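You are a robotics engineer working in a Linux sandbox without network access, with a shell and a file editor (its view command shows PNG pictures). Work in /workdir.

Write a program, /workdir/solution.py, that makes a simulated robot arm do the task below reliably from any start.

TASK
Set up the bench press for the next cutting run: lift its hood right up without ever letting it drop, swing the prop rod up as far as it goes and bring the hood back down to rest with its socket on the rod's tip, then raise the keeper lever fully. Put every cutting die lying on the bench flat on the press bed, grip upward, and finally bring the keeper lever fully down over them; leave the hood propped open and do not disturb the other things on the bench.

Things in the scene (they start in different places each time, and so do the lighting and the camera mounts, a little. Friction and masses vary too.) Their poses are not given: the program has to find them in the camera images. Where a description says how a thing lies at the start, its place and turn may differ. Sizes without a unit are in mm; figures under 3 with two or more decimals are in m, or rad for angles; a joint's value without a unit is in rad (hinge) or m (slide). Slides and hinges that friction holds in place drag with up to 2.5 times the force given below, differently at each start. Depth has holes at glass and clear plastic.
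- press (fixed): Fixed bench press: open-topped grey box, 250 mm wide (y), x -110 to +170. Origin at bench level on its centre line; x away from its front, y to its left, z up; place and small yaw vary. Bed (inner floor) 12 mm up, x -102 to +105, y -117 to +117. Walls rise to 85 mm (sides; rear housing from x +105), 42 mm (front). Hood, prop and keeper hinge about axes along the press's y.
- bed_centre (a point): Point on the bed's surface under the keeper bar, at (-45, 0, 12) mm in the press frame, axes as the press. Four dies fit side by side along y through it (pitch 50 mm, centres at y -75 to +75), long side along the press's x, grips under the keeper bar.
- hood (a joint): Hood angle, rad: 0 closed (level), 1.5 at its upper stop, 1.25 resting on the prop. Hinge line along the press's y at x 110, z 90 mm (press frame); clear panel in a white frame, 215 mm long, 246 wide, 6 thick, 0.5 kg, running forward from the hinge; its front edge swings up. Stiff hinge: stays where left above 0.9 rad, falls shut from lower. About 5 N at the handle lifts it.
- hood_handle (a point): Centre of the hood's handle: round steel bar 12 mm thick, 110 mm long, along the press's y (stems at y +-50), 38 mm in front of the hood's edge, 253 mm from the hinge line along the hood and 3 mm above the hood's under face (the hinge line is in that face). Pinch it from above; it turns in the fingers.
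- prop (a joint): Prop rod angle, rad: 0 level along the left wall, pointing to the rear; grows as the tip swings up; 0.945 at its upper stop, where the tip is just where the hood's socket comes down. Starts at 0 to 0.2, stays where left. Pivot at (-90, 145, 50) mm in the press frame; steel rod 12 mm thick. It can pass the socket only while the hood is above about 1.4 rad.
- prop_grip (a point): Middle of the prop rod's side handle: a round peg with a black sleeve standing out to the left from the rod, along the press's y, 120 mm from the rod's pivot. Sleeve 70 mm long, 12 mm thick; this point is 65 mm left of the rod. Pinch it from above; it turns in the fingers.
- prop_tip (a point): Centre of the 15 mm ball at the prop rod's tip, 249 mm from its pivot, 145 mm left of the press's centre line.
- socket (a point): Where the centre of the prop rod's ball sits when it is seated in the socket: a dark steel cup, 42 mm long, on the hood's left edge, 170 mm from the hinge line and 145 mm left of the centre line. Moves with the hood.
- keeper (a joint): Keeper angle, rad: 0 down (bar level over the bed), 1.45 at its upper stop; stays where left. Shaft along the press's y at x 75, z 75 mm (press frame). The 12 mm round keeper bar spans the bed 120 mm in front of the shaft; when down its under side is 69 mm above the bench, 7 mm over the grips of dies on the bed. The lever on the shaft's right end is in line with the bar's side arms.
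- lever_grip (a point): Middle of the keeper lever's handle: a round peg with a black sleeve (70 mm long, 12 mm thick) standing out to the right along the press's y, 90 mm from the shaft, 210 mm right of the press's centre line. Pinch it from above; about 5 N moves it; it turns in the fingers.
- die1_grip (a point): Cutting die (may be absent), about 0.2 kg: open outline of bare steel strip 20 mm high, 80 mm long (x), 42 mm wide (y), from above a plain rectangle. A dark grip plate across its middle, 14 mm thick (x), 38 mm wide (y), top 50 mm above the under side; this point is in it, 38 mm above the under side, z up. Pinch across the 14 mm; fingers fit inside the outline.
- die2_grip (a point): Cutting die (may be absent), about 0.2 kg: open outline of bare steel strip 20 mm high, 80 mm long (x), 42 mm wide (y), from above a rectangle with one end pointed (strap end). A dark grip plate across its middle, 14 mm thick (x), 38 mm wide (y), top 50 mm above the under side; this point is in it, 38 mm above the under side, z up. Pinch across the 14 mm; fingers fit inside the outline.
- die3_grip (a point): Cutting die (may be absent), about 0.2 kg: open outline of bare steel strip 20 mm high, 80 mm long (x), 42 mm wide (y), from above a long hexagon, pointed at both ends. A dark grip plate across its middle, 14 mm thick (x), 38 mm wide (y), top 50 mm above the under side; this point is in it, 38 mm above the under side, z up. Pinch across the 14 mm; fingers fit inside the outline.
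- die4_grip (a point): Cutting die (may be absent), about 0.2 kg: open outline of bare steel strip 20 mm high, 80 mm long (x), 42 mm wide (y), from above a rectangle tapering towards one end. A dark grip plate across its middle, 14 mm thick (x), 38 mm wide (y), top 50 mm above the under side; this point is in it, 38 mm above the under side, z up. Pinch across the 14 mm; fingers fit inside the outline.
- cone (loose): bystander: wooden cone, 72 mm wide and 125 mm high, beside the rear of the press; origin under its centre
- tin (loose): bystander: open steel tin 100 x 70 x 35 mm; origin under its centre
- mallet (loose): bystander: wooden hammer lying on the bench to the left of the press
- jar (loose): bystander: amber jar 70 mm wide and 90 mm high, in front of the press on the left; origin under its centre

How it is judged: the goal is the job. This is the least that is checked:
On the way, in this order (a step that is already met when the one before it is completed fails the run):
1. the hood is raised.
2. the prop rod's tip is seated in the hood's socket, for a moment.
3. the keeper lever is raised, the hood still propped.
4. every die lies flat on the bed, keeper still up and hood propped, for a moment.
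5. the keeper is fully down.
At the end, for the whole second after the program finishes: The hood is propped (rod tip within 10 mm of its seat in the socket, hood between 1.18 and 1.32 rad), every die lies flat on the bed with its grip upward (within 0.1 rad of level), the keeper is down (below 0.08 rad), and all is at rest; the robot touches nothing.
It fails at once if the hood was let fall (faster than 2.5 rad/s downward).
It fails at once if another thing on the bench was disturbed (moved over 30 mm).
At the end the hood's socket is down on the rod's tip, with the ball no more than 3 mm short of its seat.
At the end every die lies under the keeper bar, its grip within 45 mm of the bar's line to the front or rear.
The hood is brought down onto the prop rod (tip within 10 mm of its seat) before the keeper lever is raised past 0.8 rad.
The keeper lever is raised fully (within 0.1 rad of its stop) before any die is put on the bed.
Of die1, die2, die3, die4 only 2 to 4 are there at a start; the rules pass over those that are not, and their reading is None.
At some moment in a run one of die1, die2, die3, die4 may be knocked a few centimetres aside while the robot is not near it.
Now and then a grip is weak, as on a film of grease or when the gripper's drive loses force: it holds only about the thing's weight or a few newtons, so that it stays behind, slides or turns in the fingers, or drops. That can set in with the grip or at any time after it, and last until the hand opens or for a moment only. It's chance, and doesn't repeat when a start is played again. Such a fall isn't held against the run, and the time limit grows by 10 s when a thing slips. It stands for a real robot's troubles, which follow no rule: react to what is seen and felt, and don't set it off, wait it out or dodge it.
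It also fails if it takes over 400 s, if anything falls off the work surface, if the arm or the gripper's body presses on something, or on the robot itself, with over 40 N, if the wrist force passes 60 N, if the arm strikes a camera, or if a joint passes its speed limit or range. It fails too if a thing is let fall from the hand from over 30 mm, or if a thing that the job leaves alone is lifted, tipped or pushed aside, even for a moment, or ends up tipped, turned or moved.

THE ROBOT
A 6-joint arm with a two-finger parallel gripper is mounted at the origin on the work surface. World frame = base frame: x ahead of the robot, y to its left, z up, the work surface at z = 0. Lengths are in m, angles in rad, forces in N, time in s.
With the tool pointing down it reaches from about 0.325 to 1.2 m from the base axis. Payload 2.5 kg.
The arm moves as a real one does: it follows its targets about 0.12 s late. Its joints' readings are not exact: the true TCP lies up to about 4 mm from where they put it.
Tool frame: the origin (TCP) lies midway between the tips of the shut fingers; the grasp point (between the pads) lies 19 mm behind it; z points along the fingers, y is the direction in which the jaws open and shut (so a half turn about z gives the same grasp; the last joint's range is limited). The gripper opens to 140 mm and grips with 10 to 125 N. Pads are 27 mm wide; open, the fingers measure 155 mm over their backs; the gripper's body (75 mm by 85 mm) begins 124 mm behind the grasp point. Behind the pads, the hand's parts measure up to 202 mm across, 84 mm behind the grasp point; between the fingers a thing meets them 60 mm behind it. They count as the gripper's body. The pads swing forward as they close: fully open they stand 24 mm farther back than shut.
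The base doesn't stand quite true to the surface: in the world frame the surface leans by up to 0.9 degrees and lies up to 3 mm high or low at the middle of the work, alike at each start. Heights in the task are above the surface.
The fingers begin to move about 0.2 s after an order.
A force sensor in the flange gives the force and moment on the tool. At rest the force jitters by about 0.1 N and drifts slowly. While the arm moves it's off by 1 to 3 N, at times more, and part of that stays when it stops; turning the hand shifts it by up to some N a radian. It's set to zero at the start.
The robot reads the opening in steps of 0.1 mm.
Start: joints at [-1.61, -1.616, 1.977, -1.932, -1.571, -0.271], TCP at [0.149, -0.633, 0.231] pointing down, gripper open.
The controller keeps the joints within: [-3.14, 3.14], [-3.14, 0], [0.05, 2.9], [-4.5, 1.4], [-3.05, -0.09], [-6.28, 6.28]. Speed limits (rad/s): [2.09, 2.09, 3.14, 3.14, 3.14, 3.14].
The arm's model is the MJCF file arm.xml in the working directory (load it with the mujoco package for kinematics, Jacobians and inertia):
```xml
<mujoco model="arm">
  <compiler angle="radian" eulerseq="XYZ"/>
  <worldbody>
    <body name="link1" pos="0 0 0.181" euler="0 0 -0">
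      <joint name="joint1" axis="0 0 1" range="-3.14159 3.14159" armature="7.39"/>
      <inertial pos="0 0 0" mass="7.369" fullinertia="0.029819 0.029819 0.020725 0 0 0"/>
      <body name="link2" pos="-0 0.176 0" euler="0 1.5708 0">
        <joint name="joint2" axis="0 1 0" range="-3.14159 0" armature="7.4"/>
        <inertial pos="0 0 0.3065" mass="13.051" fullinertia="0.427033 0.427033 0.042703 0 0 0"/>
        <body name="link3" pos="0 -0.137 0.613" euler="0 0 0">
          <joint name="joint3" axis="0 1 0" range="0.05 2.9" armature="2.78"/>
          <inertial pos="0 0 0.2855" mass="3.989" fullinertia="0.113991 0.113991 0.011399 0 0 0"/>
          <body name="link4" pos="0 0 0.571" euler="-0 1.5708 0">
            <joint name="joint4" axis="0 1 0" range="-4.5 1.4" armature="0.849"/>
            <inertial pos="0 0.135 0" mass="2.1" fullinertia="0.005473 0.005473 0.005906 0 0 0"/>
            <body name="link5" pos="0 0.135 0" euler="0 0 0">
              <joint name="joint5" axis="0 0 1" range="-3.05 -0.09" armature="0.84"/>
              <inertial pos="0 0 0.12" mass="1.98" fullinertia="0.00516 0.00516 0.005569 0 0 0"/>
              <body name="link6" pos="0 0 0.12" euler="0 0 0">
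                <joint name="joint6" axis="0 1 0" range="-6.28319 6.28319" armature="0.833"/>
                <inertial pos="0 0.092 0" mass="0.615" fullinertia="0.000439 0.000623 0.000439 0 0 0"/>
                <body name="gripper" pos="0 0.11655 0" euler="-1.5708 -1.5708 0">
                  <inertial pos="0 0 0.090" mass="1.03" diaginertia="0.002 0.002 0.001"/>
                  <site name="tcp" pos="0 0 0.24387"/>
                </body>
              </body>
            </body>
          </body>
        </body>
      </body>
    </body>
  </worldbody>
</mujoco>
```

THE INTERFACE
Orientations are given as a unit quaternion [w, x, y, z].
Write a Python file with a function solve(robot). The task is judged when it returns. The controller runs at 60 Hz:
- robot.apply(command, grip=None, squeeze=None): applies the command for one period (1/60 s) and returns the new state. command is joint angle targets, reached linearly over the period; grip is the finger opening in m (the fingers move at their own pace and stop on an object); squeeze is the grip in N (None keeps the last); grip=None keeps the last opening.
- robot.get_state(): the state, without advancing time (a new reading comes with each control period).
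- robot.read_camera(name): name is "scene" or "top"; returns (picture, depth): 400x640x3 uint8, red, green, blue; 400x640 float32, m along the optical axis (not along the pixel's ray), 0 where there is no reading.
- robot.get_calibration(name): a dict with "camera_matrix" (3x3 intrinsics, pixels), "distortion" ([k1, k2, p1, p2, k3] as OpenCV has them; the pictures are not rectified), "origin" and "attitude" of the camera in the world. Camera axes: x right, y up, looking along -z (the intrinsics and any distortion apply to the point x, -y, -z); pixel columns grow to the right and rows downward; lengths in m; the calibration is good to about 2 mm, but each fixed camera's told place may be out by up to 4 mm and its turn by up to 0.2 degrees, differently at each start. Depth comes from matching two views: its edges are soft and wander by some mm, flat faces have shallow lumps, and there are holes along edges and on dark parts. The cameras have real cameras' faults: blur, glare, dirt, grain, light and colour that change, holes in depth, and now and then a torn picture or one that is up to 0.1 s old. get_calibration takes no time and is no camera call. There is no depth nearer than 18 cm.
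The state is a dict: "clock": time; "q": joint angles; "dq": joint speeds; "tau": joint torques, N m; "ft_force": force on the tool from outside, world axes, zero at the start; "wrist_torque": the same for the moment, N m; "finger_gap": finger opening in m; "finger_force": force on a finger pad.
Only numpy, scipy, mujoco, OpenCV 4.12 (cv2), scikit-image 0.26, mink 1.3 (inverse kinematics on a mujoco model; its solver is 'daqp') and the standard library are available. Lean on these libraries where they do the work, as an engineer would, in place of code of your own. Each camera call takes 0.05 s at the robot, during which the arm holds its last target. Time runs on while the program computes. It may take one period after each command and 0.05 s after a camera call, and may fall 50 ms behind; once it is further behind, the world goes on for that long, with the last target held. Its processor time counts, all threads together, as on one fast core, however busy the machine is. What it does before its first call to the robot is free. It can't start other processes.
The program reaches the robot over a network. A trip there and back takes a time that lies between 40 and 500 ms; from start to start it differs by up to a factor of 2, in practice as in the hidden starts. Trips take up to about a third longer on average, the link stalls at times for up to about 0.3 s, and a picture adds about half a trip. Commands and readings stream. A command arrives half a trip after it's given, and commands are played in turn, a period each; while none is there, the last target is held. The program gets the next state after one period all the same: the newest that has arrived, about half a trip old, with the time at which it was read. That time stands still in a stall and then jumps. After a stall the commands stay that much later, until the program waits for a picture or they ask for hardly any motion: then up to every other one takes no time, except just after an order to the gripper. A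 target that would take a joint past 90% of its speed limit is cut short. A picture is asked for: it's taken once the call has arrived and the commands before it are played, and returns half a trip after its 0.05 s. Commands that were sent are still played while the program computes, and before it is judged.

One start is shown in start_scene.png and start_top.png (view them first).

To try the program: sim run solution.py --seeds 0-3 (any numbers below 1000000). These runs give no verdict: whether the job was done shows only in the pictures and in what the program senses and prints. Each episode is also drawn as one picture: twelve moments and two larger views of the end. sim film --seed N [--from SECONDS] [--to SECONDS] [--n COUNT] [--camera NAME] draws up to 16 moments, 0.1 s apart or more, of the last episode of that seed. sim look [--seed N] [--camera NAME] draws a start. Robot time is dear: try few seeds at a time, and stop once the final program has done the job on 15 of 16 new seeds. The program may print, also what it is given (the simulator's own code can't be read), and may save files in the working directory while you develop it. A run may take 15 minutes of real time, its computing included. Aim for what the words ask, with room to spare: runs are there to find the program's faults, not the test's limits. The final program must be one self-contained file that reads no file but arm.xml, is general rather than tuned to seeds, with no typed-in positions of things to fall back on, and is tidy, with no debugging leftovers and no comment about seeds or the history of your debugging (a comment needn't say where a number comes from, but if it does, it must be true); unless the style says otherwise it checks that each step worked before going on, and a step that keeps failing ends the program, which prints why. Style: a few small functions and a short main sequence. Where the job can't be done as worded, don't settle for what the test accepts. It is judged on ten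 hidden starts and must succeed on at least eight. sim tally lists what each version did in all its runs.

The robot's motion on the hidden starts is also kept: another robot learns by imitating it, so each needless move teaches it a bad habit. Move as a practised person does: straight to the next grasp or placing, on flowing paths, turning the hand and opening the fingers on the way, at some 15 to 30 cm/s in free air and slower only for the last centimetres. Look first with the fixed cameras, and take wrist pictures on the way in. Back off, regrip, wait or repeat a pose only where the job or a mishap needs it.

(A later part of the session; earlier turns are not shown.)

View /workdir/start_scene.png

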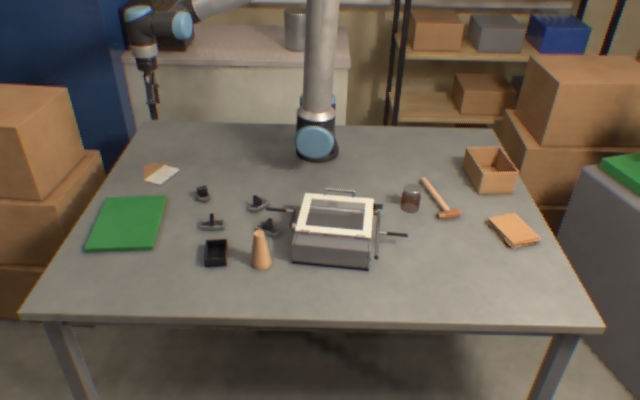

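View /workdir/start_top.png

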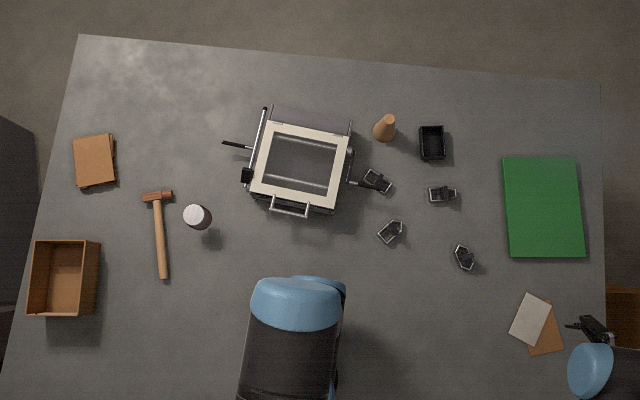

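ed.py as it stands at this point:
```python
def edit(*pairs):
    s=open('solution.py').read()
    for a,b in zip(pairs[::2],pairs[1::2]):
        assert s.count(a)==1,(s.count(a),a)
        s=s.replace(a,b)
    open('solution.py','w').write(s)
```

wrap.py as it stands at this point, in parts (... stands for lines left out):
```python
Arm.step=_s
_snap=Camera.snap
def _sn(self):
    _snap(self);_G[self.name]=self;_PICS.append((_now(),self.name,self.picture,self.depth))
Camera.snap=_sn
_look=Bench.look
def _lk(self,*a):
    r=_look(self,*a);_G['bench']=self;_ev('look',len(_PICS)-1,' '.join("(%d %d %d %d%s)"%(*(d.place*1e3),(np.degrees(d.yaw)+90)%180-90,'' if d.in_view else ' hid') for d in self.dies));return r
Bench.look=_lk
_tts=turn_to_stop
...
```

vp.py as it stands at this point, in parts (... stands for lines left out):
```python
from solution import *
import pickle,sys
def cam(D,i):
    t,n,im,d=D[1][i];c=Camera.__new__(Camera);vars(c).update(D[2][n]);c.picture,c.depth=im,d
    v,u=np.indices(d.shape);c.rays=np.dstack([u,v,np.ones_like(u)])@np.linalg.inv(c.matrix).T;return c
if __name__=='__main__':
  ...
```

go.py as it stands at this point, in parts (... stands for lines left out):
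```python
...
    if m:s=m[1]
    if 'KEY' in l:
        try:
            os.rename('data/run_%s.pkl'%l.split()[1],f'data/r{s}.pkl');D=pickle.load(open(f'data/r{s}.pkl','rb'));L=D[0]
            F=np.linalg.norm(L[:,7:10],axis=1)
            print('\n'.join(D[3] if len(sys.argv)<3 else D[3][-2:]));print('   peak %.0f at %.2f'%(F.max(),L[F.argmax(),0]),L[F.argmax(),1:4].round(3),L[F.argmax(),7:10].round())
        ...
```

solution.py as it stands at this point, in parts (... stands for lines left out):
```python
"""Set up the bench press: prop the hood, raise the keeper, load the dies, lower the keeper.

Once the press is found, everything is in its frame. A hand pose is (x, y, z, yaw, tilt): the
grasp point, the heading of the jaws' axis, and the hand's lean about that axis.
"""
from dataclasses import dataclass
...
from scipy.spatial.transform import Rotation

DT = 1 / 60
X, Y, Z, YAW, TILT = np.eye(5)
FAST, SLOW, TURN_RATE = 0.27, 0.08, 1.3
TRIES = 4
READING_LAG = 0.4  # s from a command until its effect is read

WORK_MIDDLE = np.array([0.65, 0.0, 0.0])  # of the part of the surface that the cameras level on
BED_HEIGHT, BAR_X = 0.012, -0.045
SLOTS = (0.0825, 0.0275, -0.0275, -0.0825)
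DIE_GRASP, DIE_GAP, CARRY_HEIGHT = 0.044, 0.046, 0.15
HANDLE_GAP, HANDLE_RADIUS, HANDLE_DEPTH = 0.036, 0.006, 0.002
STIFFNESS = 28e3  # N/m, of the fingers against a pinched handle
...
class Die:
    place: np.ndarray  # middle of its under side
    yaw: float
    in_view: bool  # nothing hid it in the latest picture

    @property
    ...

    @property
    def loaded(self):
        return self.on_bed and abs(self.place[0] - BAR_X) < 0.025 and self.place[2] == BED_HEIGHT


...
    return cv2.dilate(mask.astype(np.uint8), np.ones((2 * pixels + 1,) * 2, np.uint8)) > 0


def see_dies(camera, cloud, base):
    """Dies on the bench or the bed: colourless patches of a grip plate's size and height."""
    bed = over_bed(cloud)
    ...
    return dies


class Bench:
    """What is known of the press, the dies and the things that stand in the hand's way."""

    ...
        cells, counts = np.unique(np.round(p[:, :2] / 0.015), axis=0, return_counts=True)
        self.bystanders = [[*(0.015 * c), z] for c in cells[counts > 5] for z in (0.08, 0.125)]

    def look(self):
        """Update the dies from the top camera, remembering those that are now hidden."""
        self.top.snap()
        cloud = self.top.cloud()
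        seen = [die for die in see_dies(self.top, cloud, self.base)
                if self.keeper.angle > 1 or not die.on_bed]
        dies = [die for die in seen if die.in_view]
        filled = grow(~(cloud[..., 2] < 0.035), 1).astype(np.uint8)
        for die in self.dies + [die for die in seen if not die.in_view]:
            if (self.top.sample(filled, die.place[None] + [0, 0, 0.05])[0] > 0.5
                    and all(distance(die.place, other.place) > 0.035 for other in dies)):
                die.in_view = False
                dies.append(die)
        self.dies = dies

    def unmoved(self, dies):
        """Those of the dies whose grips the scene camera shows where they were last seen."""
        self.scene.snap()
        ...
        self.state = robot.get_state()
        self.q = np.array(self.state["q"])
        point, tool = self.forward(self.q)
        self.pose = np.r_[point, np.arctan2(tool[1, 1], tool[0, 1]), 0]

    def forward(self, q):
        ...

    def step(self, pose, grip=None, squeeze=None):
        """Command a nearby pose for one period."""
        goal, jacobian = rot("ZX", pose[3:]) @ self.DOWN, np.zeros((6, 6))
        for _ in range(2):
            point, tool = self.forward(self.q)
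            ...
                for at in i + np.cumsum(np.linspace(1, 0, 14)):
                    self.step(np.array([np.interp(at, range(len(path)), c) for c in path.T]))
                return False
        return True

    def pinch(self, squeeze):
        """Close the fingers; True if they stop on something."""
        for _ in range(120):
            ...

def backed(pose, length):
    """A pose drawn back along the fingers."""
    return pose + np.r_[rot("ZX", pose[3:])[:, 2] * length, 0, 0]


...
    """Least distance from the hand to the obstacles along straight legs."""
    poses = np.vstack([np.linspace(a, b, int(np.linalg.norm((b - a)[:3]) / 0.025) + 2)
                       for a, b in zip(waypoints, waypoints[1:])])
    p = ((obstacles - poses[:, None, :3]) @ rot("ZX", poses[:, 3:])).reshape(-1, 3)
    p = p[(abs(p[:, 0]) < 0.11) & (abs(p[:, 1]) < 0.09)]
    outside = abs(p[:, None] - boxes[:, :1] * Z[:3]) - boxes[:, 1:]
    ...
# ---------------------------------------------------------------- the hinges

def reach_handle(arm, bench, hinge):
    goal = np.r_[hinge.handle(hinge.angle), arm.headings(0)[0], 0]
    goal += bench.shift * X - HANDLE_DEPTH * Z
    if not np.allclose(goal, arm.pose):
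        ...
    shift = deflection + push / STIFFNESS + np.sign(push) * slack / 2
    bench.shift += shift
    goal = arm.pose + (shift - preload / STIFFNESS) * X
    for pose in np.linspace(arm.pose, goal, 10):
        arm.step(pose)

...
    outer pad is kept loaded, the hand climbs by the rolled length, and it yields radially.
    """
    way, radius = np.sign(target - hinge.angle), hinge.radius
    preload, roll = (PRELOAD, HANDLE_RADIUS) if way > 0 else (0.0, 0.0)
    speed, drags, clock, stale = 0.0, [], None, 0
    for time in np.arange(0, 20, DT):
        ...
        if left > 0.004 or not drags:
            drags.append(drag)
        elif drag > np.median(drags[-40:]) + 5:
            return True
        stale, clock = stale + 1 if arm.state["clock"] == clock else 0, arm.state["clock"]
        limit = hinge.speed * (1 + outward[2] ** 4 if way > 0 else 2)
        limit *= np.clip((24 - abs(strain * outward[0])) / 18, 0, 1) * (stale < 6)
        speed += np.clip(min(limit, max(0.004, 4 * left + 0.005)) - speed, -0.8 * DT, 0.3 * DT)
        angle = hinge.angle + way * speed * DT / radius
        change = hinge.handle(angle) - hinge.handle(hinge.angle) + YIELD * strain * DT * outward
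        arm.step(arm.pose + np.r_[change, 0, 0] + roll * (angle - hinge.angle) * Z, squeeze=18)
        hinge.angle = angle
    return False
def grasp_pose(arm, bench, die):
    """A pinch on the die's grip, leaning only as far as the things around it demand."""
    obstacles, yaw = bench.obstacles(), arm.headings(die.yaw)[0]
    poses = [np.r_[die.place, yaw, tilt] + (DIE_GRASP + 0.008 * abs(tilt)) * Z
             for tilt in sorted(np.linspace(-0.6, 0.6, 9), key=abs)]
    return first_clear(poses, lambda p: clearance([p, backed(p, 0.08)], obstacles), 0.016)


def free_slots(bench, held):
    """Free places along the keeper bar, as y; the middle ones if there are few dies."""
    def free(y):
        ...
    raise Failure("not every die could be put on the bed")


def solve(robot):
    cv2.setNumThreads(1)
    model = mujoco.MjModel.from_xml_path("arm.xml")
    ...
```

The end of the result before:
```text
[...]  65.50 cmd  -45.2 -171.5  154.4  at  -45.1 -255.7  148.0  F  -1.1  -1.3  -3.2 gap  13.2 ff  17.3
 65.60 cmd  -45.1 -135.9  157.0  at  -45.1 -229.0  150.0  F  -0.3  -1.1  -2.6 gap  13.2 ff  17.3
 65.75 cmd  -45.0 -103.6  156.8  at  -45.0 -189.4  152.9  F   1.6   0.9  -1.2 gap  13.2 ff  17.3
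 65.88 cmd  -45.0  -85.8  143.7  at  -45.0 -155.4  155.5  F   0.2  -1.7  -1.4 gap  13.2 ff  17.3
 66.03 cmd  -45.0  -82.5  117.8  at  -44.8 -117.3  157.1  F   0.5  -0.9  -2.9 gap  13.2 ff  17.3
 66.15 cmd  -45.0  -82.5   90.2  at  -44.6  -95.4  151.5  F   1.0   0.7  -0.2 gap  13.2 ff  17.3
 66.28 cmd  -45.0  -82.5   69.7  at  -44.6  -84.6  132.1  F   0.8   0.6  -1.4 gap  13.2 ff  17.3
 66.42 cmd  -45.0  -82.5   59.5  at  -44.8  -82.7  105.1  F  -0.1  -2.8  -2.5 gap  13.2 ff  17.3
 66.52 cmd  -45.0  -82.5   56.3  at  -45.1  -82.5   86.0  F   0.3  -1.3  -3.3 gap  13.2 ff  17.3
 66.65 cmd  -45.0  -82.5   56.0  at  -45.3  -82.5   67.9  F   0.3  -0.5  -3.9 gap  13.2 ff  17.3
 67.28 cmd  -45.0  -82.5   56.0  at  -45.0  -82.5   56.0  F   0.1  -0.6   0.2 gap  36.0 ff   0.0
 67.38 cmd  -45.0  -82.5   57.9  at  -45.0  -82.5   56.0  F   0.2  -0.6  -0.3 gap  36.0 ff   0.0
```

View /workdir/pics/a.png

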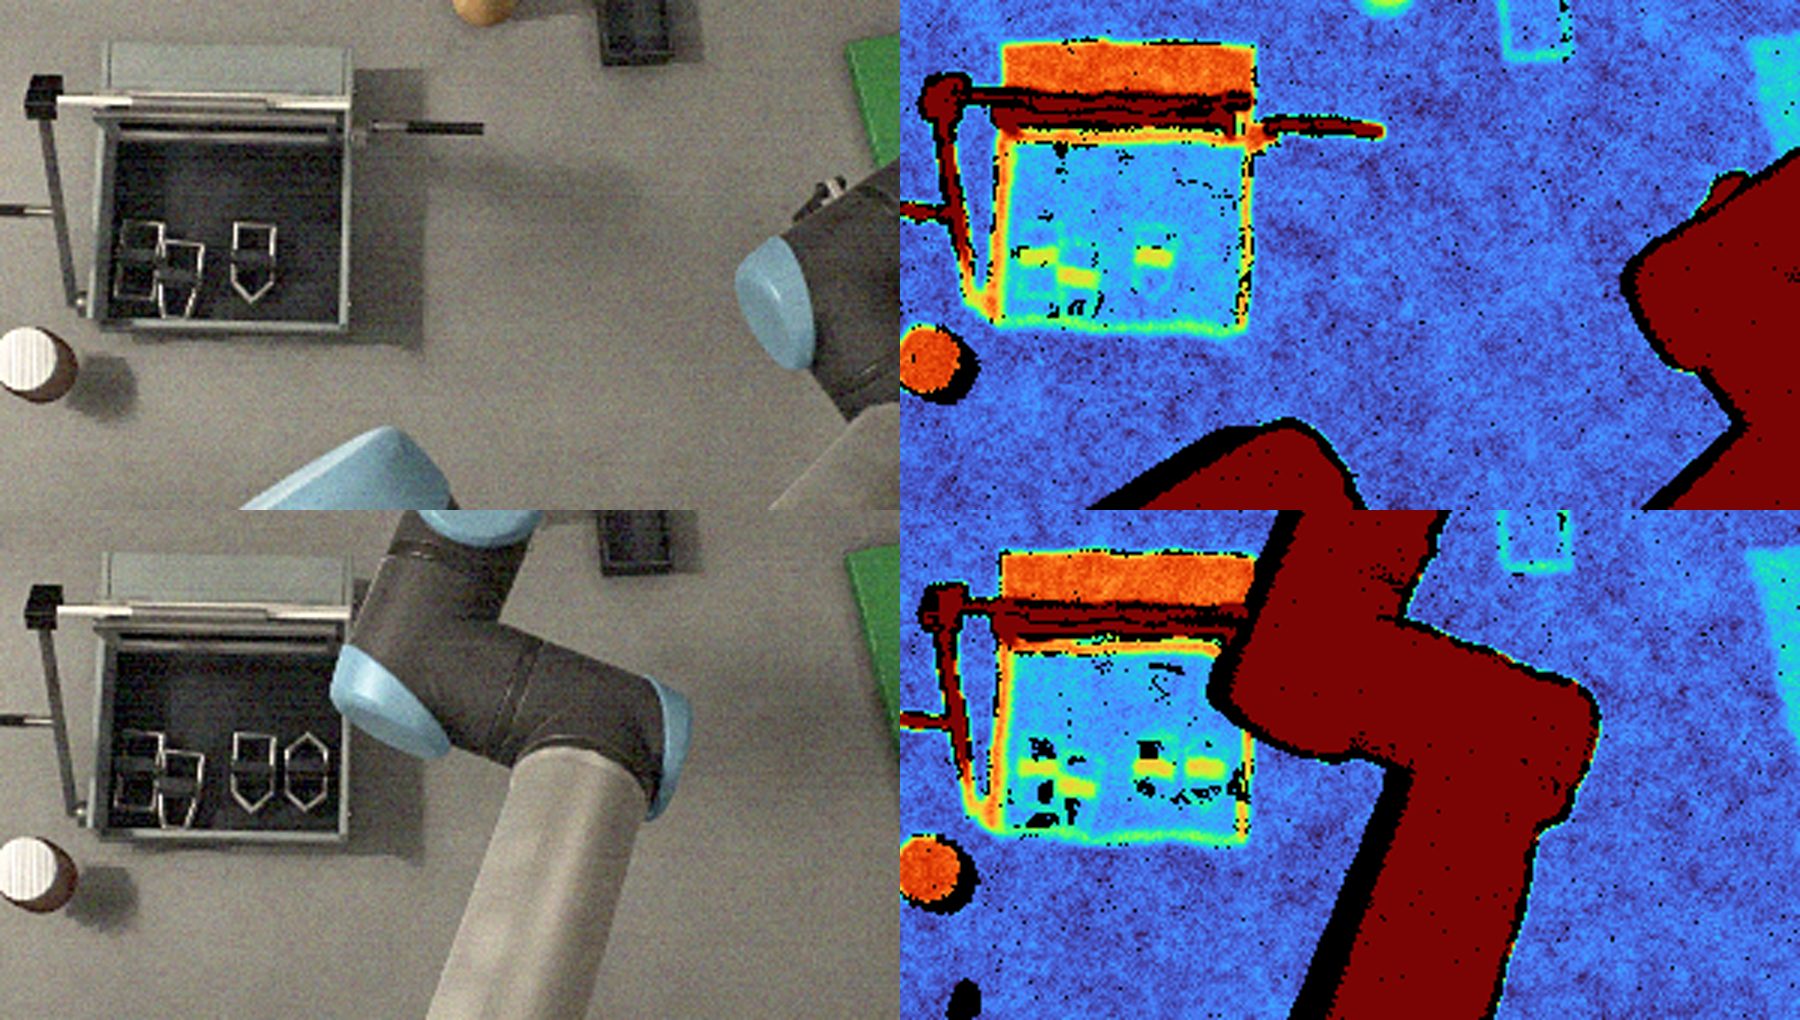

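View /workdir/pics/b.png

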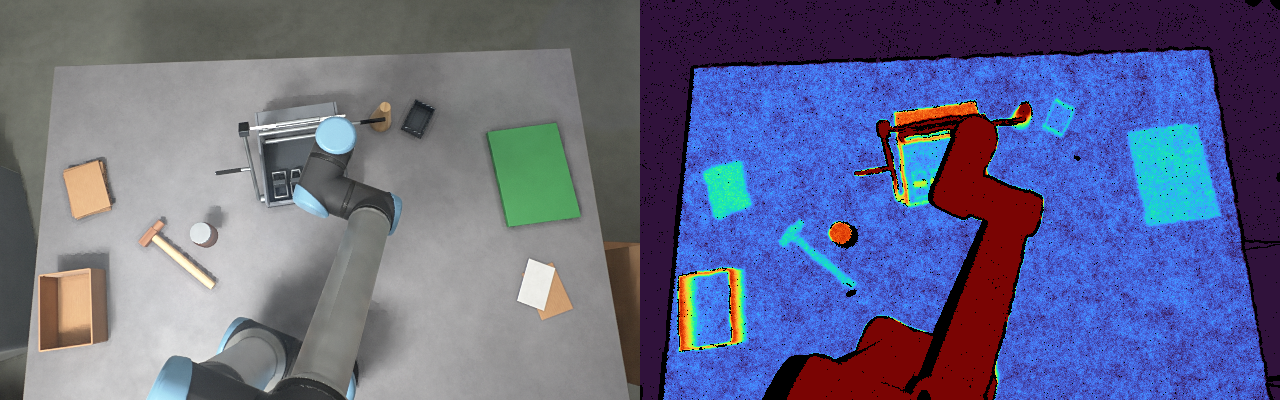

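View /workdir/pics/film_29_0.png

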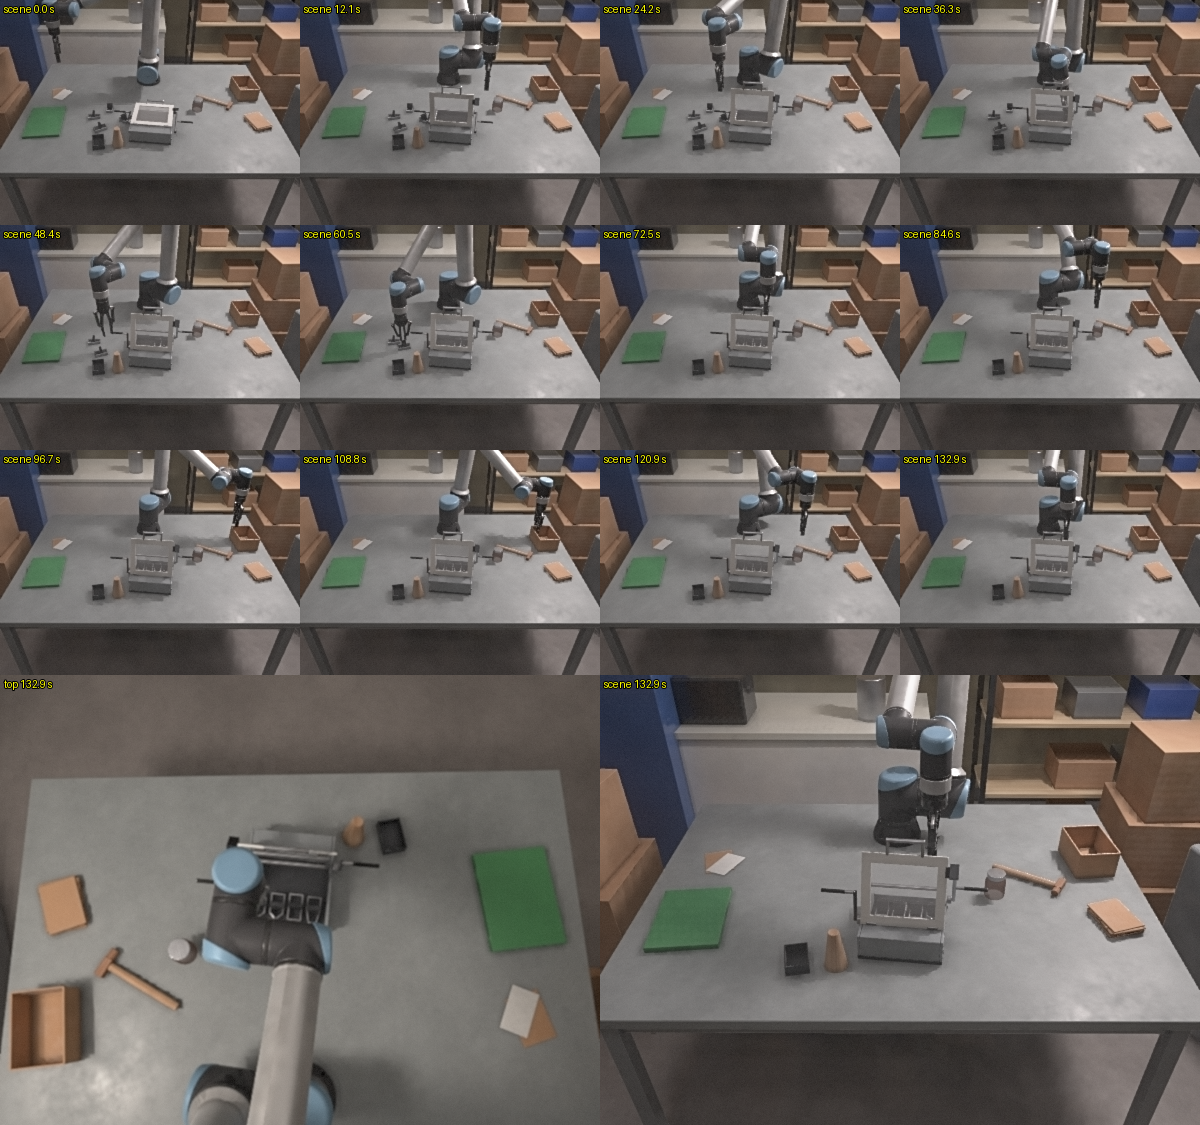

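```bash
cd /workdir; python - <<'E'
from ed import edit
s=open('solution.py').read()
def between(a,b): return s[s.index(a):s.index(b)]
edit(between("def see_dies(","class Bench:"),'''def grip_patches(camera, cloud, base):
    """Point sets of the free-standing, colourless patches at the height of a die's grip."""
    x, y, z = np.moveaxis(cloud, -1, 0)
    bed = over_bed(cloud)
    height = z - BED_HEIGHT * bed
    press = (abs(x - 0.03) < 0.148) & (abs(y - 0.06) < 0.195)
    lever = (abs(y + 0.19) < 0.065) & ((abs(x + 0.015) < 0.016) | (y > -0.16))
    grips = (height > 0.03) & (height < 0.066) & ~grow(height > 0.075, 1)
    grips &= (~press | bed & (x < 0.06)) & (distance(cloud, base) > 0.28)
    crowded = grow((height > 0.066) & ~press & ~lever, 4) | grow(height > 0.1, 5)
    white = np.median(camera.picture[::8, ::8][abs(height[::8, ::8]) < 0.01], axis=0)
    labels, _ = ndimage.label(grips, np.ones((3, 3)))
    for label, box in enumerate(ndimage.find_objects(labels), 1):
        patch = labels[box] == label
        if 28 <= patch.sum() <= 320 and not crowded[box][patch].any():
            colour = camera.picture[box][patch].mean(0) / white
            if np.ptp(colour) < 0.25 * colour.max() + 0.03:
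                yield cloud[box][patch]


def extent(points):
    """Width and length of an oblong patch, and the directions of the two as columns."""
    spread, axes = np.linalg.eigh(np.cov(points[:, :2].T))
    return *np.sqrt(12 * spread), axes


def see_dies(camera, cloud, base):
    """The dies in view. On the bed the grips of touching dies run together, and are split."""
    dies = []
    for patch in grip_patches(camera, cloud, base):
        _, length, axes = extent(patch)
        floor = BED_HEIGHT * over_bed(patch.mean(0))
        count = max(1, round(length / 0.041)) if floor else 1
        for p in np.array_split(patch[np.argsort(patch[:, :2] @ axes[:, 1])], count):
            width, length, axes = extent(p)
            rise = np.percentile(p[:, 2], 80) - floor - 0.048
            if len(p) >= 28 and rise > -0.009 and 0.009 < width < 0.028 and 0.024 < length < 0.059:
                place = np.r_[p[:, :2].mean(0), floor + (rise if rise > 0.01 else 0)]
                dies.append(Die(place, np.arctan2(axes[1, 0], axes[0, 0])))
    return dies


''',
between("        seen = [die for die in see_dies","            if (self.top.sample(filled"),'''        dies = [die for die in see_dies(self.top, cloud, self.base)
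                if self.keeper.angle > 1 or not die.on_bed]
        filled = grow(~(cloud[..., 2] < 0.035), 1).astype(np.uint8)
        for die in self.dies:
''',
"    in_view: bool  #","    in_view: bool = True  #",
"abs(self.place[0] - BAR_X) < 0.025","abs(self.place[0] - BAR_X) < 0.028",
"""(x, y, z, yaw, tilt): the
grasp point, the heading of the jaws' axis, and the hand's lean about that axis.""","""(x, y, z, yaw, tilt, pitch):
the grasp point, the heading of the jaws' axis, and the hand's lean about and along that axis.""",
"X, Y, Z, YAW, TILT = np.eye(5)","X, Y, Z = np.eye(6)[:3]",
"BED_HEIGHT, BAR_X = 0.012, -0.045\nSLOTS = (0.0825, 0.0275, -0.0275, -0.0825)\nDIE_GRASP, DIE_GAP, CARRY_HEIGHT = 0.044, 0.046, 0.15",
"BED_HEIGHT, BED_SIDE, BAR_X = 0.012, 0.117, -0.045\nDIE_WIDTH, DIE_GRASP, DIE_GAP = 0.042, 0.044, 0.046",
"np.arctan2(tool[1, 1], tool[0, 1]), 0]","np.arctan2(tool[1, 1], tool[0, 1]), 0, 0]",
'rot("ZX", pose[3:]) @ self.DOWN','rot("ZXY", pose[3:]) @ self.DOWN',
'rot("ZX", pose[3:])[:, 2] * length, 0, 0]','rot("ZXY", pose[3:])[:, 2] * length, 0, 0, 0]',
'rot("ZX", poses[:, 3:])','rot("ZXY", poses[:, 3:])',
"hinge.handle(hinge.angle), arm.headings(0)[0], 0]","hinge.handle(hinge.angle), arm.headings(0)[0], 0, 0]",
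"np.r_[change, 0, 0] + roll * (angle - hinge.angle) * Z, squeeze=18","np.r_[change, 0, 0, 0] + roll * (angle - hinge.angle) * Z, squeeze=16",
"else (0.0, 0.0)","else (0.0, HANDLE_RADIUS / 3)",
"max(0.004, 4 * left + 0.005)","max(0.003, 4 * left + 0.004)",
"np.linspace(arm.pose, goal, 10)","np.linspace(arm.pose, goal, 12)",
"""+ 5:
            return True
""","""+ 5:
            arm.step(arm.pose - np.r_[0.001 * ahead, 0, 0, 0])
            return True
""",
"np.r_[die.place, yaw, tilt]","np.r_[die.place, yaw, tilt, 0]",
between("def free_slots(","def solve("),'''def free_places(bench, moved=None):
    """Evenly spread y along the keeper bar for the dies still to be placed, as far as they fit."""
    lying = sorted((d for d in bench.dies if d.on_bed and d is not moved), key=lambda d: -d.place[1])
    edges, places = [BED_SIDE], []
    for die in lying:
        half = DIE_WIDTH / 2 * abs(np.cos(die.yaw)) + 0.047 * max(0, abs(np.sin(die.yaw)) - 0.15)
        edges += [die.place[1] + half, die.place[1] - half]
    for left, right in np.reshape(edges + [-BED_SIDE], (-1, 2)):
        fitting = int((left - right - 0.006) / (DIE_WIDTH + 0.006))
        count = max(0, min(fitting, len(bench.dies) - len(lying) - len(places)))
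        places.extend(np.linspace(left + DIE_WIDTH / 2, right - DIE_WIDTH / 2, count + 2)[1:-1])
    return places


def load_die(arm, bench, die):
    """Take a die to a free place under the keeper bar; False if it is missed or lost."""
    grasp = grasp_pose(arm, bench, die) + bench.shift * X
    travel(arm, bench, grasp, way_out(arm), 0.08, DIE_GAP)
    arm.step(arm.pose, 0.0, 13)
    bench.look(held=die)
    height = BED_HEIGHT + grasp[2] - die.place[2]
    places = [np.r_[BAR_X + bench.shift, y, height, yaw, grasp[4:]]
              for y in free_places(bench, die) for yaw in arm.headings(0)]
    done = arm.pinch(13) and arm.state["finger_gap"] < 0.02 and bool(places)
    if done:
        obstacles = bench.obstacles()
        place = first_clear(places, lambda p: clearance([p, backed(p, 0.1)], obstacles), 0.012)
        done = travel(arm, bench, place, 0.105 if die.on_bed else 0.08, 0.105)
    arm.release()
    if done:
        die.place, die.yaw = np.array([BAR_X, place[1], BED_HEIGHT]), 0.0
    return done


def draw_forward(arm, bench, die):
    """Slide a die from the back of the bed to the bar, the open hand leaning clear of the hood."""
    obstacles, yaw = bench.obstacles(), arm.headings(0)[0]
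    poses = [np.r_[die.place[:2], 0.054 + 0.025 * lean, yaw, 0, -lean * np.cos(yaw)]
             for lean in (0.1, 0.2, 0.3, 0.4, 0.5)]
    pose = first_clear(poses, lambda p: clearance([p, backed(p, 0.08)], obstacles), 0.012)
    travel(arm, bench, pose + bench.shift * X, way_out(arm), 0.08, DIE_GAP)
    slack = (DIE_GAP / 2 - 0.007) * X
    end = arm.pose + (BAR_X - die.place[0]) * X - slack
    arm.move([(end, SLOW)])
    arm.move([(end + slack, SLOW)])
    die.place[0] = BAR_X


def stand_aside(arm, bench):
    """Take the arm out of the top camera's view of the dies' side of the bench."""
    goal = np.array([-0.1, 0.07, 0.2, arm.headings(0)[0], 0, 0])
    travel(arm, bench, goal, way_out(arm), 0.0, DIE_GAP)


def next_die(arm, bench):
    """The die to move next, freshly seen where possible, or None if all known dies are loaded."""
    def waiting():
        bench.look()
        dies = [die for die in bench.dies if not die.loaded]
        return dies, [die for die in dies if die.in_view or die.on_bed]

    dies, sure = waiting()
    if dies and not any(die.on_bed for die in dies) and not free_places(bench):
        return max((d for d in bench.dies if d.loaded), key=lambda d: len(free_places(bench, d)))
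    if dies and not sure:
        sure = bench.unmoved(dies)
    if dies and not sure:
        stand_aside(arm, bench)
        dies, sure = waiting()
    return min(sure or dies, key=lambda die: abs(die.place[1]), default=None)


def load_dies(arm, bench):
    """Load every die, and check the bed once the hand is back at the keeper lever."""
    count, left_behind = len(bench.dies), []
    for _ in range(count + 3 * TRIES):
        die = left_behind.pop() if left_behind else next_die(arm, bench)
        if die is None:
            reach_handle(arm, bench, bench.keeper)
            die = next_die(arm, bench)
        if die is None and len(bench.dies) >= count:
            return
        if die is None:
            print("A die is missing; looking for it.")
            stand_aside(arm, bench)
        elif die.on_bed and die.place[0] > BAR_X + 0.015:
            draw_forward(arm, bench, die)
        elif not load_die(arm, bench, die):
            print("A die did not reach the bed; looking for it.")
            left_behind = bench.unmoved([die]) if free_places(bench) else []
    raise Failure("not every die could be put on the bed")


''',
between("    def look(self):","        self.top.snap()"),'''    def look(self, held=None):
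        """Update the dies from the top camera, remembering those that are hidden or held."""
''',
"""        self.dies = dies

""","""        if held:
            dies = [die for die in dies if distance(die.place, held.place) > 0.03] + [held]
        self.dies = dies

""")
w=open('wrap.py').read()
w=w.replace("self.picture,self.depth))","cv2.imencode('.jpg',self.picture,[1,95])[1],np.nan_to_num(self.depth*1e4).clip(0,65000).astype(np.uint16)))").replace("def _lk(self,*a):\n    r=_look(self,*a)","def _lk(self,**a):\n    r=_look(self,**a)")
open('wrap.py','w').write(w)
w=open('vp.py').read()
w=w.replace("c.picture,c.depth=im,d","c.picture,c.depth=(im,d) if im.ndim==3 else (cv2.imdecode(im,1),np.where(d>0,d/1e4,np.nan))")
open('vp.py','w').write(w)
E
python t2.py | awk '{print $1, gsub(/\(1,/,"")}' | tr '\n' ';'; python - <<'E'
from vp import *
for s in (1,2,3):
  D=pickle.load(open(f'data/r{s}.pkl','rb'))
  for i,p in enumerate(D[1][:19]):
    if p[1]=='top':
      c=cam(D,i);print(s,i,[(d.place*1e3).astype(int).tolist() for d in see_dies(c,c.cloud(),c.origin-[.23,0,0])])
E
```

```bash
cd /workdir; python go.py 0,11,17,10
```

```text
0 4;0 4;1 4;1 4;2 4;2 4;3 3;3 3;4 3;4 3;5 2;5 2;6 2;6 2;7 4;7 4;8 3;8 3;9 4;9 4;10 4;10 4;11 4;11 4;12 4;12 4;13 3;13 3;14 4;14 4;15 4;15 4;16 4;16 4;17 2;17 2;18 4;18 4;19 3;19 3;20 2;20 2;21 4;21 4;1 0 [[-25, -365, 0], [-128, -458, 0], [-167, -211, 0], [-284, -303, 0]]
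1 2 [[-25, -369, 0], [-127, -459, 0], [-166, -212, 0], [-286, -302, 0]]
1 3 [[-126, -459, 0]]
1 4 [[-27, -367, 0], [-166, -210, 0], [-285, -301, 0]]
1 5 [[-25, -367, 0], [-129, -460, 0], [-167, -211, 0], [-284, -302, 0]]
1 6 [[-27, -367, 0], [-130, -459, 0]]
1 7 [[-33, -356, 0], [-128, -459, 0], [-168, -212, 0], [-285, -302, 0]]
1 8 [[-129, -461, 0]]
1 9 [[-57, -305, 0], [-130, -460, 0], [-285, -301, 0]]
1 10 [[-56, -307, 0], [-50, 75, 12], [-130, -462, 0]]
1 11 [[-56, -309, 0], [-130, -460, 0]]
1 12 [[-49, 24, 12], [-50, 77, 12]]
1 13 [[-128, -461, 0]]
1 14 [[-47, -27, 12], [-51, 25, 12], [-51, 75, 12]]
1 15 [[-52, 76, 12]]
1 17 [[-48, -86, 12], [-47, -27, 12], [-52, 25, 12], [-49, 74, 12]]
1 18 [[-48, -85, 12], [-48, -26, 12]]
2 0 [[93, -497, 0], [41, -321, 0], [-34, -426, 0], [-46, -579, 0]]
2 2 [[92, -497, 0], [41, -106, 26], [-31, -103, 22], [41, -320, 0], [-36, -426, 0], [-45, -578, 0]]
2 3 [[92, -499, 0], [-45, -578, 0]]
2 4 [[41, -321, 0], [-35, -425, 0]]
2 5 [[42, -320, 0], [-36, -428, 0], [-45, -577, 0]]
2 6 [[-42, 79, 12], [-47, -577, 0]]
2 7 [[43, -322, 0], [-37, -426, 0], [-45, -580, 0]]
2 8 [[-42, 80, 12], [-46, -579, 0]]
2 9 [[-37, -425, 0], [-44, -580, 0]]
2 10 [[-43, 80, 12], [-41, 27, 12], [-48, -578, 0]]
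2 11 [[-45, -580, 0]]
2 12 [[-42, 82, 12], [-40, -30, 12], [-62, 43, 12]]
2 13 []
2 14 [[-40, -80, 12], [-61, 45, 12], [-43, 81, 12], [-41, -31, 12]]
2 15 []
3 0 [[8, -396, 0], [-158, -307, 0], [-169, -447, 0]]
3 2 [[9, -398, 0], [-158, -306, 0], [-169, -447, 0]]
3 3 [[-173, -446, 0]]
3 4 [[7, -398, 0], [-155, -307, 0]]
3 5 [[-11, -328, 0], [-156, -307, 0]]
3 6 [[-8, -329, 0], [-44, 76, 12]]
3 7 [[-9, -329, 0]]
3 8 [[-45, 76, 12], [-42, 29, 12]]
3 9 []
3 10 [[-45, 74, 12], [-43, 29, 12], [-43, -31, 12]]
3 11 []
```

```text
seed 0: ran (67.08 s, 0.21 s of it while the program computed)
  peaks : {'wrist_N': 35.74, 'joint_speed': 0.44}
  5.38 shift 0.8
  9.34 turn hood 0.000->1.506 True T 4.0 Fr [-6  1 -2  3 12 21 16 10  5  3  2  1] max 21 pinch 19
 13.38 shift -0.2
 15.67 turn prop 0.140->0.948 True T 2.3 Fr [-6  2 -1 -2 -4 -6 -8] max 20 pinch 16
 15.80 look 2 (77 -320 0 -54) (-25 -190 0 44) (-33 -393 0 -77) (-135 -308 0 0)
 21.67 turn hood 1.500->1.239 True T 2.2 Fr [1 1 1 1 0 1 0] max 11 pinch 3
 25.53 shift 1.5
 29.77 turn keeper 0.068->1.474 True T 4.3 Fr [-15 -10  -3  -4  -1   2   8  12  13  11   3   0  -2] max 19 pinch 25
 29.93 look 3 (77 -320 0 -54 hid) (-25 -190 0 44 hid) (-33 -393 0 -77 hid) (-135 -308 0 0 hid)
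 32.71 look 5 (77 -320 0 -54 hid) (-33 -393 0 -77 hid) (-135 -308 0 0 hid) (-25 -190 0 44 hid)
 36.25 die [-0.025 -0.191  0.   ] -> [-0.043  0.083  0.057 -3.142 -0.15   0.   ] True Fmax 22 Fend [ 1.5 -0.3 -2.2]
 36.25 look 6 (78 -319 0 -58) (-35 -393 0 -83) (-137 -309 0 1) (-45 82 12 0 hid)
 39.58 look 7 (78 -319 0 -58) (-42 84 12 0) (-35 -393 0 -83 hid) (-137 -309 0 1 hid)
 43.17 die [-0.137 -0.309  0.   ] -> [-0.043  0.029  0.056 -3.142  0.     0.   ] True Fmax 16 Fend [ 2.8  0.1 -3. ]
 43.17 look 8 (77 -318 0 -53) (-34 -392 0 -86) (-42 84 12 0 hid) (-45 28 12 0 hid)
 46.38 look 9 (-42 84 12 6) (-44 25 12 -5) (-34 -392 0 -86 hid) (77 -318 0 -53 hid)
 49.86 die [ 0.078 -0.318  0.   ] -> [-0.043 -0.029  0.057 -3.142 -0.15   0.   ] True Fmax 18 Fend [ 2.5 -0.8 -1.8]
 49.86 look 10 (-44 85 12 -3) (-31 -392 0 -88) (-44 25 12 -5 hid) (-45 -28 12 0 hid)
 52.96 look 11 (-41 84 12 -2) (-42 28 12 -3) (-54 -22 12 6) (-31 -392 0 -88 hid)
 56.55 die [-0.031 -0.392  0.   ] -> [-0.043 -0.08   0.056 -3.142  0.     0.   ] True Fmax 14 Fend [ 3.3 -0.2 -2.2]
 56.55 look 12 (-43 85 12 0) (-42 28 12 -3 hid) (-54 -22 12 6 hid) (-45 -80 12 0 hid)
 59.04 look 13 (-43 85 12 2) (-44 27 12 -1) (-45 -78 12 -1) (-55 -21 12 4)
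 63.95 turn keeper 1.450->-0.057 True T 4.0 Fr [ 2 -1  1  1 -1  0  0  2  3  3  2  1] max 11 pinch 3
 64.81 look 14 (-43 85 12 2 hid) (-44 27 12 -1 hid) (-45 -78 12 -1 hid) (-55 -21 12 4 hid)
 64.81 END [1.24, 0.94, 0.0]
   peak 36 at 15.80 [-0.02   0.21   0.149] [ 21.   4. -28.]
    The press is set up with 4 dies.
seed 11: ran (85.53 s, 0.17 s of it while the program computed)
  peaks : {'wrist_N': 43.2, 'joint_speed': 0.46}
  5.58 shift 6.3
  9.78 turn hood 0.000->1.507 True T 4.2 Fr [-20 -15  -3   2   8  20  28  14   5   1   1   0  -1] max 35 pinch 22
 13.97 shift 6.6
 16.83 turn prop 0.000->0.951 True T 2.9 Fr [  2   3   0  -3  -4  -5  -6  -8 -11] max 20 pinch 6
 16.95 look 2 (31 -206 0 -18) (25 -341 0 36) (-7 -498 0 -86) (-204 -419 0 23)
 23.68 turn hood 1.500->1.232 True T 2.8 Fr [ 9 12  1  2  2  2  1  1 -1] max 20 pinch 26
 27.41 shift 5.9
 31.30 turn keeper 0.076->1.480 True T 4.0 Fr [ 6 -2 -3 -2  1  7 13 17 11  4  0  3] max 21 pinch 17
 31.50 look 3 (31 -206 0 -18 hid) (25 -341 0 36 hid) (-7 -498 0 -86 hid)
 34.38 look 5 (25 -341 0 36 hid) (-7 -498 0 -86 hid) (31 -206 0 -18 hid)
 37.69 die [ 0.031 -0.207  0.   ] -> [-0.039  0.069  0.061 -3.142 -0.6    0.   ] True Fmax 27 Fend [-1.  -1.3 -5.2]
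 37.69 look 6 (23 -341 0 38) (-5 -496 0 -81) (-156 -399 0 27) (-45 69 12 0 hid)
 41.28 look 7 (-45 67 12 -2) (-5 -496 0 -81 hid) (-156 -399 0 27 hid) (23 -341 0 38 hid)
 43.12 die [ 0.024 -0.341  0.   ] -> [-0.017 -0.282  0.133 -2.638  0.     0.   ] False Fmax 11 Fend [ 1.   0.  -1.2]
 45.18 look 9 (-44 70 12 1) (-5 -496 0 -81 hid) (-156 -399 0 27 hid) (23 -341 0 38 hid)
 49.01 die [ 0.024 -0.341  0.   ] -> [-0.039  0.018  0.056 -3.142  0.     0.   ] True Fmax 13 Fend [-0.4 -0.4 -2.4]
 49.01 look 10 (-5 -499 0 87) (-156 -399 0 22) (-44 70 12 1 hid) (-45 18 12 0 hid)
 52.43 look 11 (-45 69 12 11) (-44 13 12 -7) (-5 -499 0 87 hid) (-156 -399 0 22 hid)
 56.10 die [-0.156 -0.4    0.   ] -> [-0.039 -0.037  0.056 -3.142  0.     0.   ] True Fmax 15 Fend [ 0.6 -0.7 -1.1]
 56.10 look 12 (-5 -498 0 -88) (-45 69 12 11 hid) (-44 13 12 -7 hid) (-45 -36 12 0 hid)
 60.15 look 13 (-45 67 12 5) (-45 14 12 -3) (-45 -42 12 -8) (-5 -498 0 -88 hid)
 60.99 die [-0.006 -0.499  0.   ] -> [ 0.    -0.499  0.044 -4.69   0.     0.   ] False Fmax 15 Fend [-2.   2.   1.6]
 60.99 look 14 (-46 68 12 6) (-44 15 12 -4) (-47 -44 12 -3) (-5 -498 0 -88 hid)
 64.57 look 15 (-5 -503 0 -89) (-46 68 12 6 hid) (-44 15 12 -4 hid) (-47 -44 12 -3 hid)
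 67.08 die [-0.047 -0.044  0.012] -> [-0.039 -0.036  0.056 -3.142  0.     0.   ] True Fmax 6 Fend [-0.8  0.1 -0.6]
 67.08 look 16 (-3 -502 0 79) (-46 68 12 6 hid) (-44 15 12 -4 hid) (-45 -35 12 0 hid)
 70.88 look 17 (-44 70 12 2) (-44 16 12 -12) (-47 -33 12 6) (-3 -502 0 79 hid)
 74.67 die [-0.004 -0.503  0.   ] -> [-0.039 -0.086  0.056 -3.142  0.     0.   ] True Fmax 9 Fend [-0.9 -0.3 -2.6]
 74.67 look 18 (-45 68 12 6) (-44 16 12 -12 hid) (-47 -33 12 6 hid) (-45 -85 12 0 hid)
 77.12 look 19 (-46 68 12 5) (-44 16 12 -6) (-47 -34 12 2) (-46 -84 12 -2)
 82.20 turn keeper 1.450->-0.060 True T 4.1 Fr [ 3  3  6  5  0 -1  1  2  2  2  2  2  1] max 16 pinch 7
 83.07 look 20 (-46 68 12 5 hid) (-44 16 12 -6 hid) (-47 -34 12 2 hid) (-46 -84 12 -2 hid)
 83.07 END [1.24, 0.944, 0.0]
   peak 38 at 16.95 [-0.014  0.21   0.15 ] [ 19.   3. -33.]
    A die did not reach the bed; looking for it.
    A die did not reach the bed; looking for it.
    The press is set up with 4 dies.
seed 17: stopped at 53.43 s: the program stopped with an error, or used up its computing time (53.43 s, 0.06 s of it while the program computed)
  peaks : {'wrist_N': 35.37, 'joint_speed': 0.4}
    Traceback (most recent call last):
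      File "/workdir/dev.py", line 693, in solve
        _ev('END',[round(float(see_angle(b.cameras,h,_G['arm'].pose)),3) for h in(b.hood,b.prop,b.keeper)])
                               ~~~~~~~~~^^^^^^^^^^^^^^^^^^^^^^^^^^^^
      File "/workdir/dev.py", line 220, in see_angle
        raise Failure(f"the {hinge.name}'s handle cannot be seen")
    program.Failure: the keeper's handle cannot be seen
  5.43 shift 5.2
  9.53 turn hood 0.000->1.509 True T 4.2 Fr [-18  -6  -1   1   6  16  22  19   8   0  -1  -2   2] max 33 pinch 23
 13.63 shift 4.6
 16.34 turn prop 0.024->0.953 True T 2.7 Fr [-4  1  1  0 -3 -4 -5 -7 -7] max 15 pinch 11
 16.44 look 2 (-117 -330 0 50) (-190 -141 0 -31)
 22.71 turn hood 1.500->1.238 True T 2.3 Fr [2 1 2 2 3 2 1] max 9 pinch 2
 26.53 shift 5.5
 30.52 turn keeper 0.020->1.472 True T 4.0 Fr [-9  0 -3 -3 -2 -2  1  4  4  1  0  0] max 15 pinch 22
 30.64 look 3 (-189 -141 0 -38) (-117 -330 0 50 hid)
 33.50 look 4 (-119 -332 0 44) (-189 -141 0 -38 hid)
 36.64 die [-0.189 -0.142  0.   ] -> [-0.039  0.046  0.056 -3.142  0.     0.   ] True Fmax 20 Fend [ 0.4  0.6 -1. ]
 36.64 look 5 (-117 -331 0 49) (-45 46 12 0 hid)
 39.91 look 6 (-46 43 12 -1) (-117 -331 0 49 hid)
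 43.38 die [-0.118 -0.332  0.   ] -> [-0.039 -0.047  0.056 -3.142  0.     0.   ] True Fmax 9 Fend [ 0.3  1.6 -0.4]
 43.38 look 7 (-46 43 12 -1 hid) (-45 -47 12 0 hid)
 46.17 look 8 (-43 -50 12 1) (-59 45 12 5)
 51.38 turn keeper 1.450->-0.057 True T 4.0 Fr [1 2 5 1 1 1 1 2 3 2 2 2] max 11 pinch 3
 52.28 look 9 (-43 -50 12 1 hid) (-59 45 12 5 hid)
   peak 33 at 5.73 [-0.137  0.     0.107] [33.  5. -2.]
    The press is set up with 2 dies.
seed 10: ran (139.23 s, 0.17 s of it while the program computed)
  peaks : {'wrist_N': 23.81, 'joint_speed': 0.38}
  5.54 shift -1.5
  9.63 turn hood 0.000->1.508 True T 4.1 Fr [16  4 -4 -3  0  6 11 10  4 -3 -2 -2  1] max 21 pinch 29
 14.34 shift -2.6
 16.88 turn prop 0.092->0.952 True T 2.5 Fr [-5  2  1 -1 -1 -1 -4 -3] max 12 pinch 18
 17.01 look 2 (125 -272 0 -31) (25 -452 0 24) (-11 -236 0 15) (-90 -405 0 -85) (-201 -420 0 -66) (-9 -155 13 -20 hid)
 22.34 turn hood 1.500->1.245 True T 1.7 Fr [ 2  1  3  1  0 -2] max 9 pinch 3
 26.03 shift 0.2
 30.43 turn keeper 0.004->1.476 True T 4.4 Fr [-19  -5  -6  -5  -5  -1   1   7  10  11   7   2   1   6] max 21 pinch 22
 30.55 look 3 (-200 -419 0 -70) (125 -272 0 -31 hid) (25 -452 0 24 hid) (-11 -236 0 15 hid) (-90 -405 0 -85 hid) (-9 -155 13 -20 hid)
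 33.48 look 4 (163 -274 0 -30) (24 -452 0 21) (-90 -405 0 -88) (125 -272 0 -31 hid) (-200 -419 0 -70 hid)
 37.70 die [-0.201 -0.419  0.   ] -> [-0.045  0.083  0.056 -3.142  0.     0.   ] True Fmax 23 Fend [ 0.   1.  -2.3]
 37.70 look 5 (162 -274 0 -32) (24 -453 0 26) (-91 -406 0 86) (-45 82 12 0 hid)
 42.52 look 6 (-44 80 12 2) (24 -453 0 26 hid) (-91 -406 0 86 hid) (162 -274 0 -32 hid)
 46.98 die [ 0.162 -0.275  0.   ] -> [-0.045  0.026  0.058 -3.142 -0.3    0.   ] True Fmax 5 Fend [ 0.8  1.  -2. ]
 46.98 look 7 (24 -453 0 25) (-43 78 12 5) (-90 -406 0 -86) (-45 26 12 0 hid)
 50.19 look 8 (-43 79 12 -1) (-46 24 12 3) (24 -453 0 25 hid) (-90 -406 0 -86 hid)
 53.88 die [-0.09  -0.406  0.   ] -> [-0.045 -0.029  0.056 -3.142  0.     0.   ] True Fmax 5 Fend [-0.4  0.1 -2.2]
 53.88 look 9 (24 -453 0 26) (-43 79 12 -1 hid) (-46 24 12 3 hid) (-45 -29 12 0 hid)
 57.41 look 10 (-42 80 12 0) (-43 25 12 -4) (-42 -27 12 0) (24 -453 0 26 hid)
 60.97 die [ 0.024 -0.454  0.   ] -> [-0.045 -0.083  0.056 -3.142  0.     0.   ] True Fmax 5 Fend [-0.9  0.2 -2.3]
 60.97 look 11 (-44 79 12 2) (-43 25 12 -4 hid) (-42 -27 12 0 hid) (-45 -82 12 0 hid)
 63.48 look 12 (-42 79 12 0) (-44 25 12 7) (-44 -27 12 0) (-42 -87 12 -3)
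 66.01 look 13 (-45 24 12 0) (-42 -26 12 -3) (-41 -87 12 0) (-42 79 12 0 hid)
 68.91 look 14 (-44 79 12 1) (-45 26 12 7) (-42 -29 12 -1) (-40 -86 12 -4)
 71.38 look 15 (-45 25 12 3) (-43 -29 12 4) (-44 79 12 1 hid) (-40 -86 12 -4 hid)
 74.36 look 16 (-43 80 12 -3) (-44 27 12 -4) (-44 -27 12 -1) (-42 -86 12 -8)
 76.86 look 17 (-45 26 12 -3) (-44 -28 12 2) (-42 -87 12 -6) (-43 80 12 -3 hid)
 79.76 look 18 (-42 79 12 1) (-45 25 12 3) (-44 -29 12 -3) (-41 -85 12 0)
 82.28 look 19 (-45 25 12 0) (-44 -28 12 0) (-42 -87 12 -2) (-42 79 12 1 hid)
 85.12 look 20 (-43 78 12 0) (-45 24 12 2) (-44 -28 12 5) (-41 -88 12 -6)
 87.70 look 21 (-44 27 12 -1) (-43 -28 12 -1) (-42 -88 12 0) (-43 78 12 0 hid)
 90.54 look 22 (-43 81 12 2) (-45 24 12 -1) (-42 -26 12 -1) (-43 -86 12 -4)
 93.06 look 23 (-47 25 12 4) (-43 -29 12 0) (-42 -87 12 -5) (-43 81 12 2 hid)
 96.06 look 24 (-46 80 12 -2) (-45 25 12 1) (-43 -26 12 -1) (-41 -86 12 -7)
 98.57 look 25 (-45 26 12 5) (-44 -29 12 1) (-41 -85 12 -3) (-46 80 12 -2 hid)
101.58 look 26 (-43 80 12 1) (-44 24 12 3) (-43 -27 12 6) (-43 -87 12 -1)
104.06 look 27 (-44 25 12 3) (-42 -26 12 -10) (-40 -85 12 1) (-43 80 12 1 hid)
106.92 look 28 (-43 79 12 0) (-46 25 12 0) (-43 -27 12 0) (-40 -86 12 -7)
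109.56 look 29 (-47 24 12 4) (-43 -26 12 2) (-41 -85 12 -5) (-43 79 12 0 hid)
112.43 look 30 (-43 80 12 -2) (-44 27 12 3) (-43 -27 12 -8) (-42 -86 12 -3)
115.12 look 31 (-48 26 12 3) (-43 -27 12 -2) (-43 -88 12 -3) (-43 80 12 -2 hid)
118.09 look 32 (-43 79 12 3) (-46 26 12 -1) (-44 -28 12 -8) (-42 -88 12 -4)
120.67 look 33 (-46 26 12 4) (-44 -27 12 -1) (-43 -87 12 -8) (-43 79 12 3 hid)
123.55 look 34 (-43 79 12 -5) (-45 24 12 2) (-43 -26 12 -3) (-42 -87 12 0)
126.04 look 35 (-45 24 12 0) (-44 -26 12 -1) (-39 -85 12 2) (-43 79 12 -5 hid)
128.94 look 36 (-43 79 12 1) (-46 25 12 4) (-44 -28 12 -6) (-43 -85 12 0)
131.47 look 37 (-45 26 12 0) (-44 -29 12 6) (-42 -87 12 -5) (-43 79 12 1 hid)
134.55 look 38 (-43 79 12 0) (-44 25 12 9) (-42 -27 12 0) (-42 -87 12 -2)
137.03 look 39 (-47 26 12 2) (-43 -27 12 3) (-40 -85 12 -3) (-43 79 12 0 hid)
137.03 END [1.25, 0.944, 1.446]
   peak 29 at 5.28 [-0.143  0.     0.091] [-26.  -0.  12.]
    A die is missing; looking for it.
    A die is missing; looking for it.
    A die is missing; looking for it.
    A die is missing; looking for it.
    A die is missing; looking for it.
    A die is missing; looking for it.
    A die is missing; looking for it.
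    A die is missing; looking for it.
    A die is missing; looking for it.
    A die is missing; looking for it.
    A die is missing; looking for it.
    A die is missing; looking for it.
    A die is missing; looking for it.
    A die is missing; looking for it.
    Stopped: not every die could be put on the bed.
seed 0 drawn, picture: /workdir/pics/film_33_0.png
seed 10 drawn, picture: /workdir/pics/film_33_10.png
seed 11 drawn, picture: /workdir/pics/film_33_11.png
seed 17 drawn, picture: /workdir/pics/film_33_17.png
4 run
```

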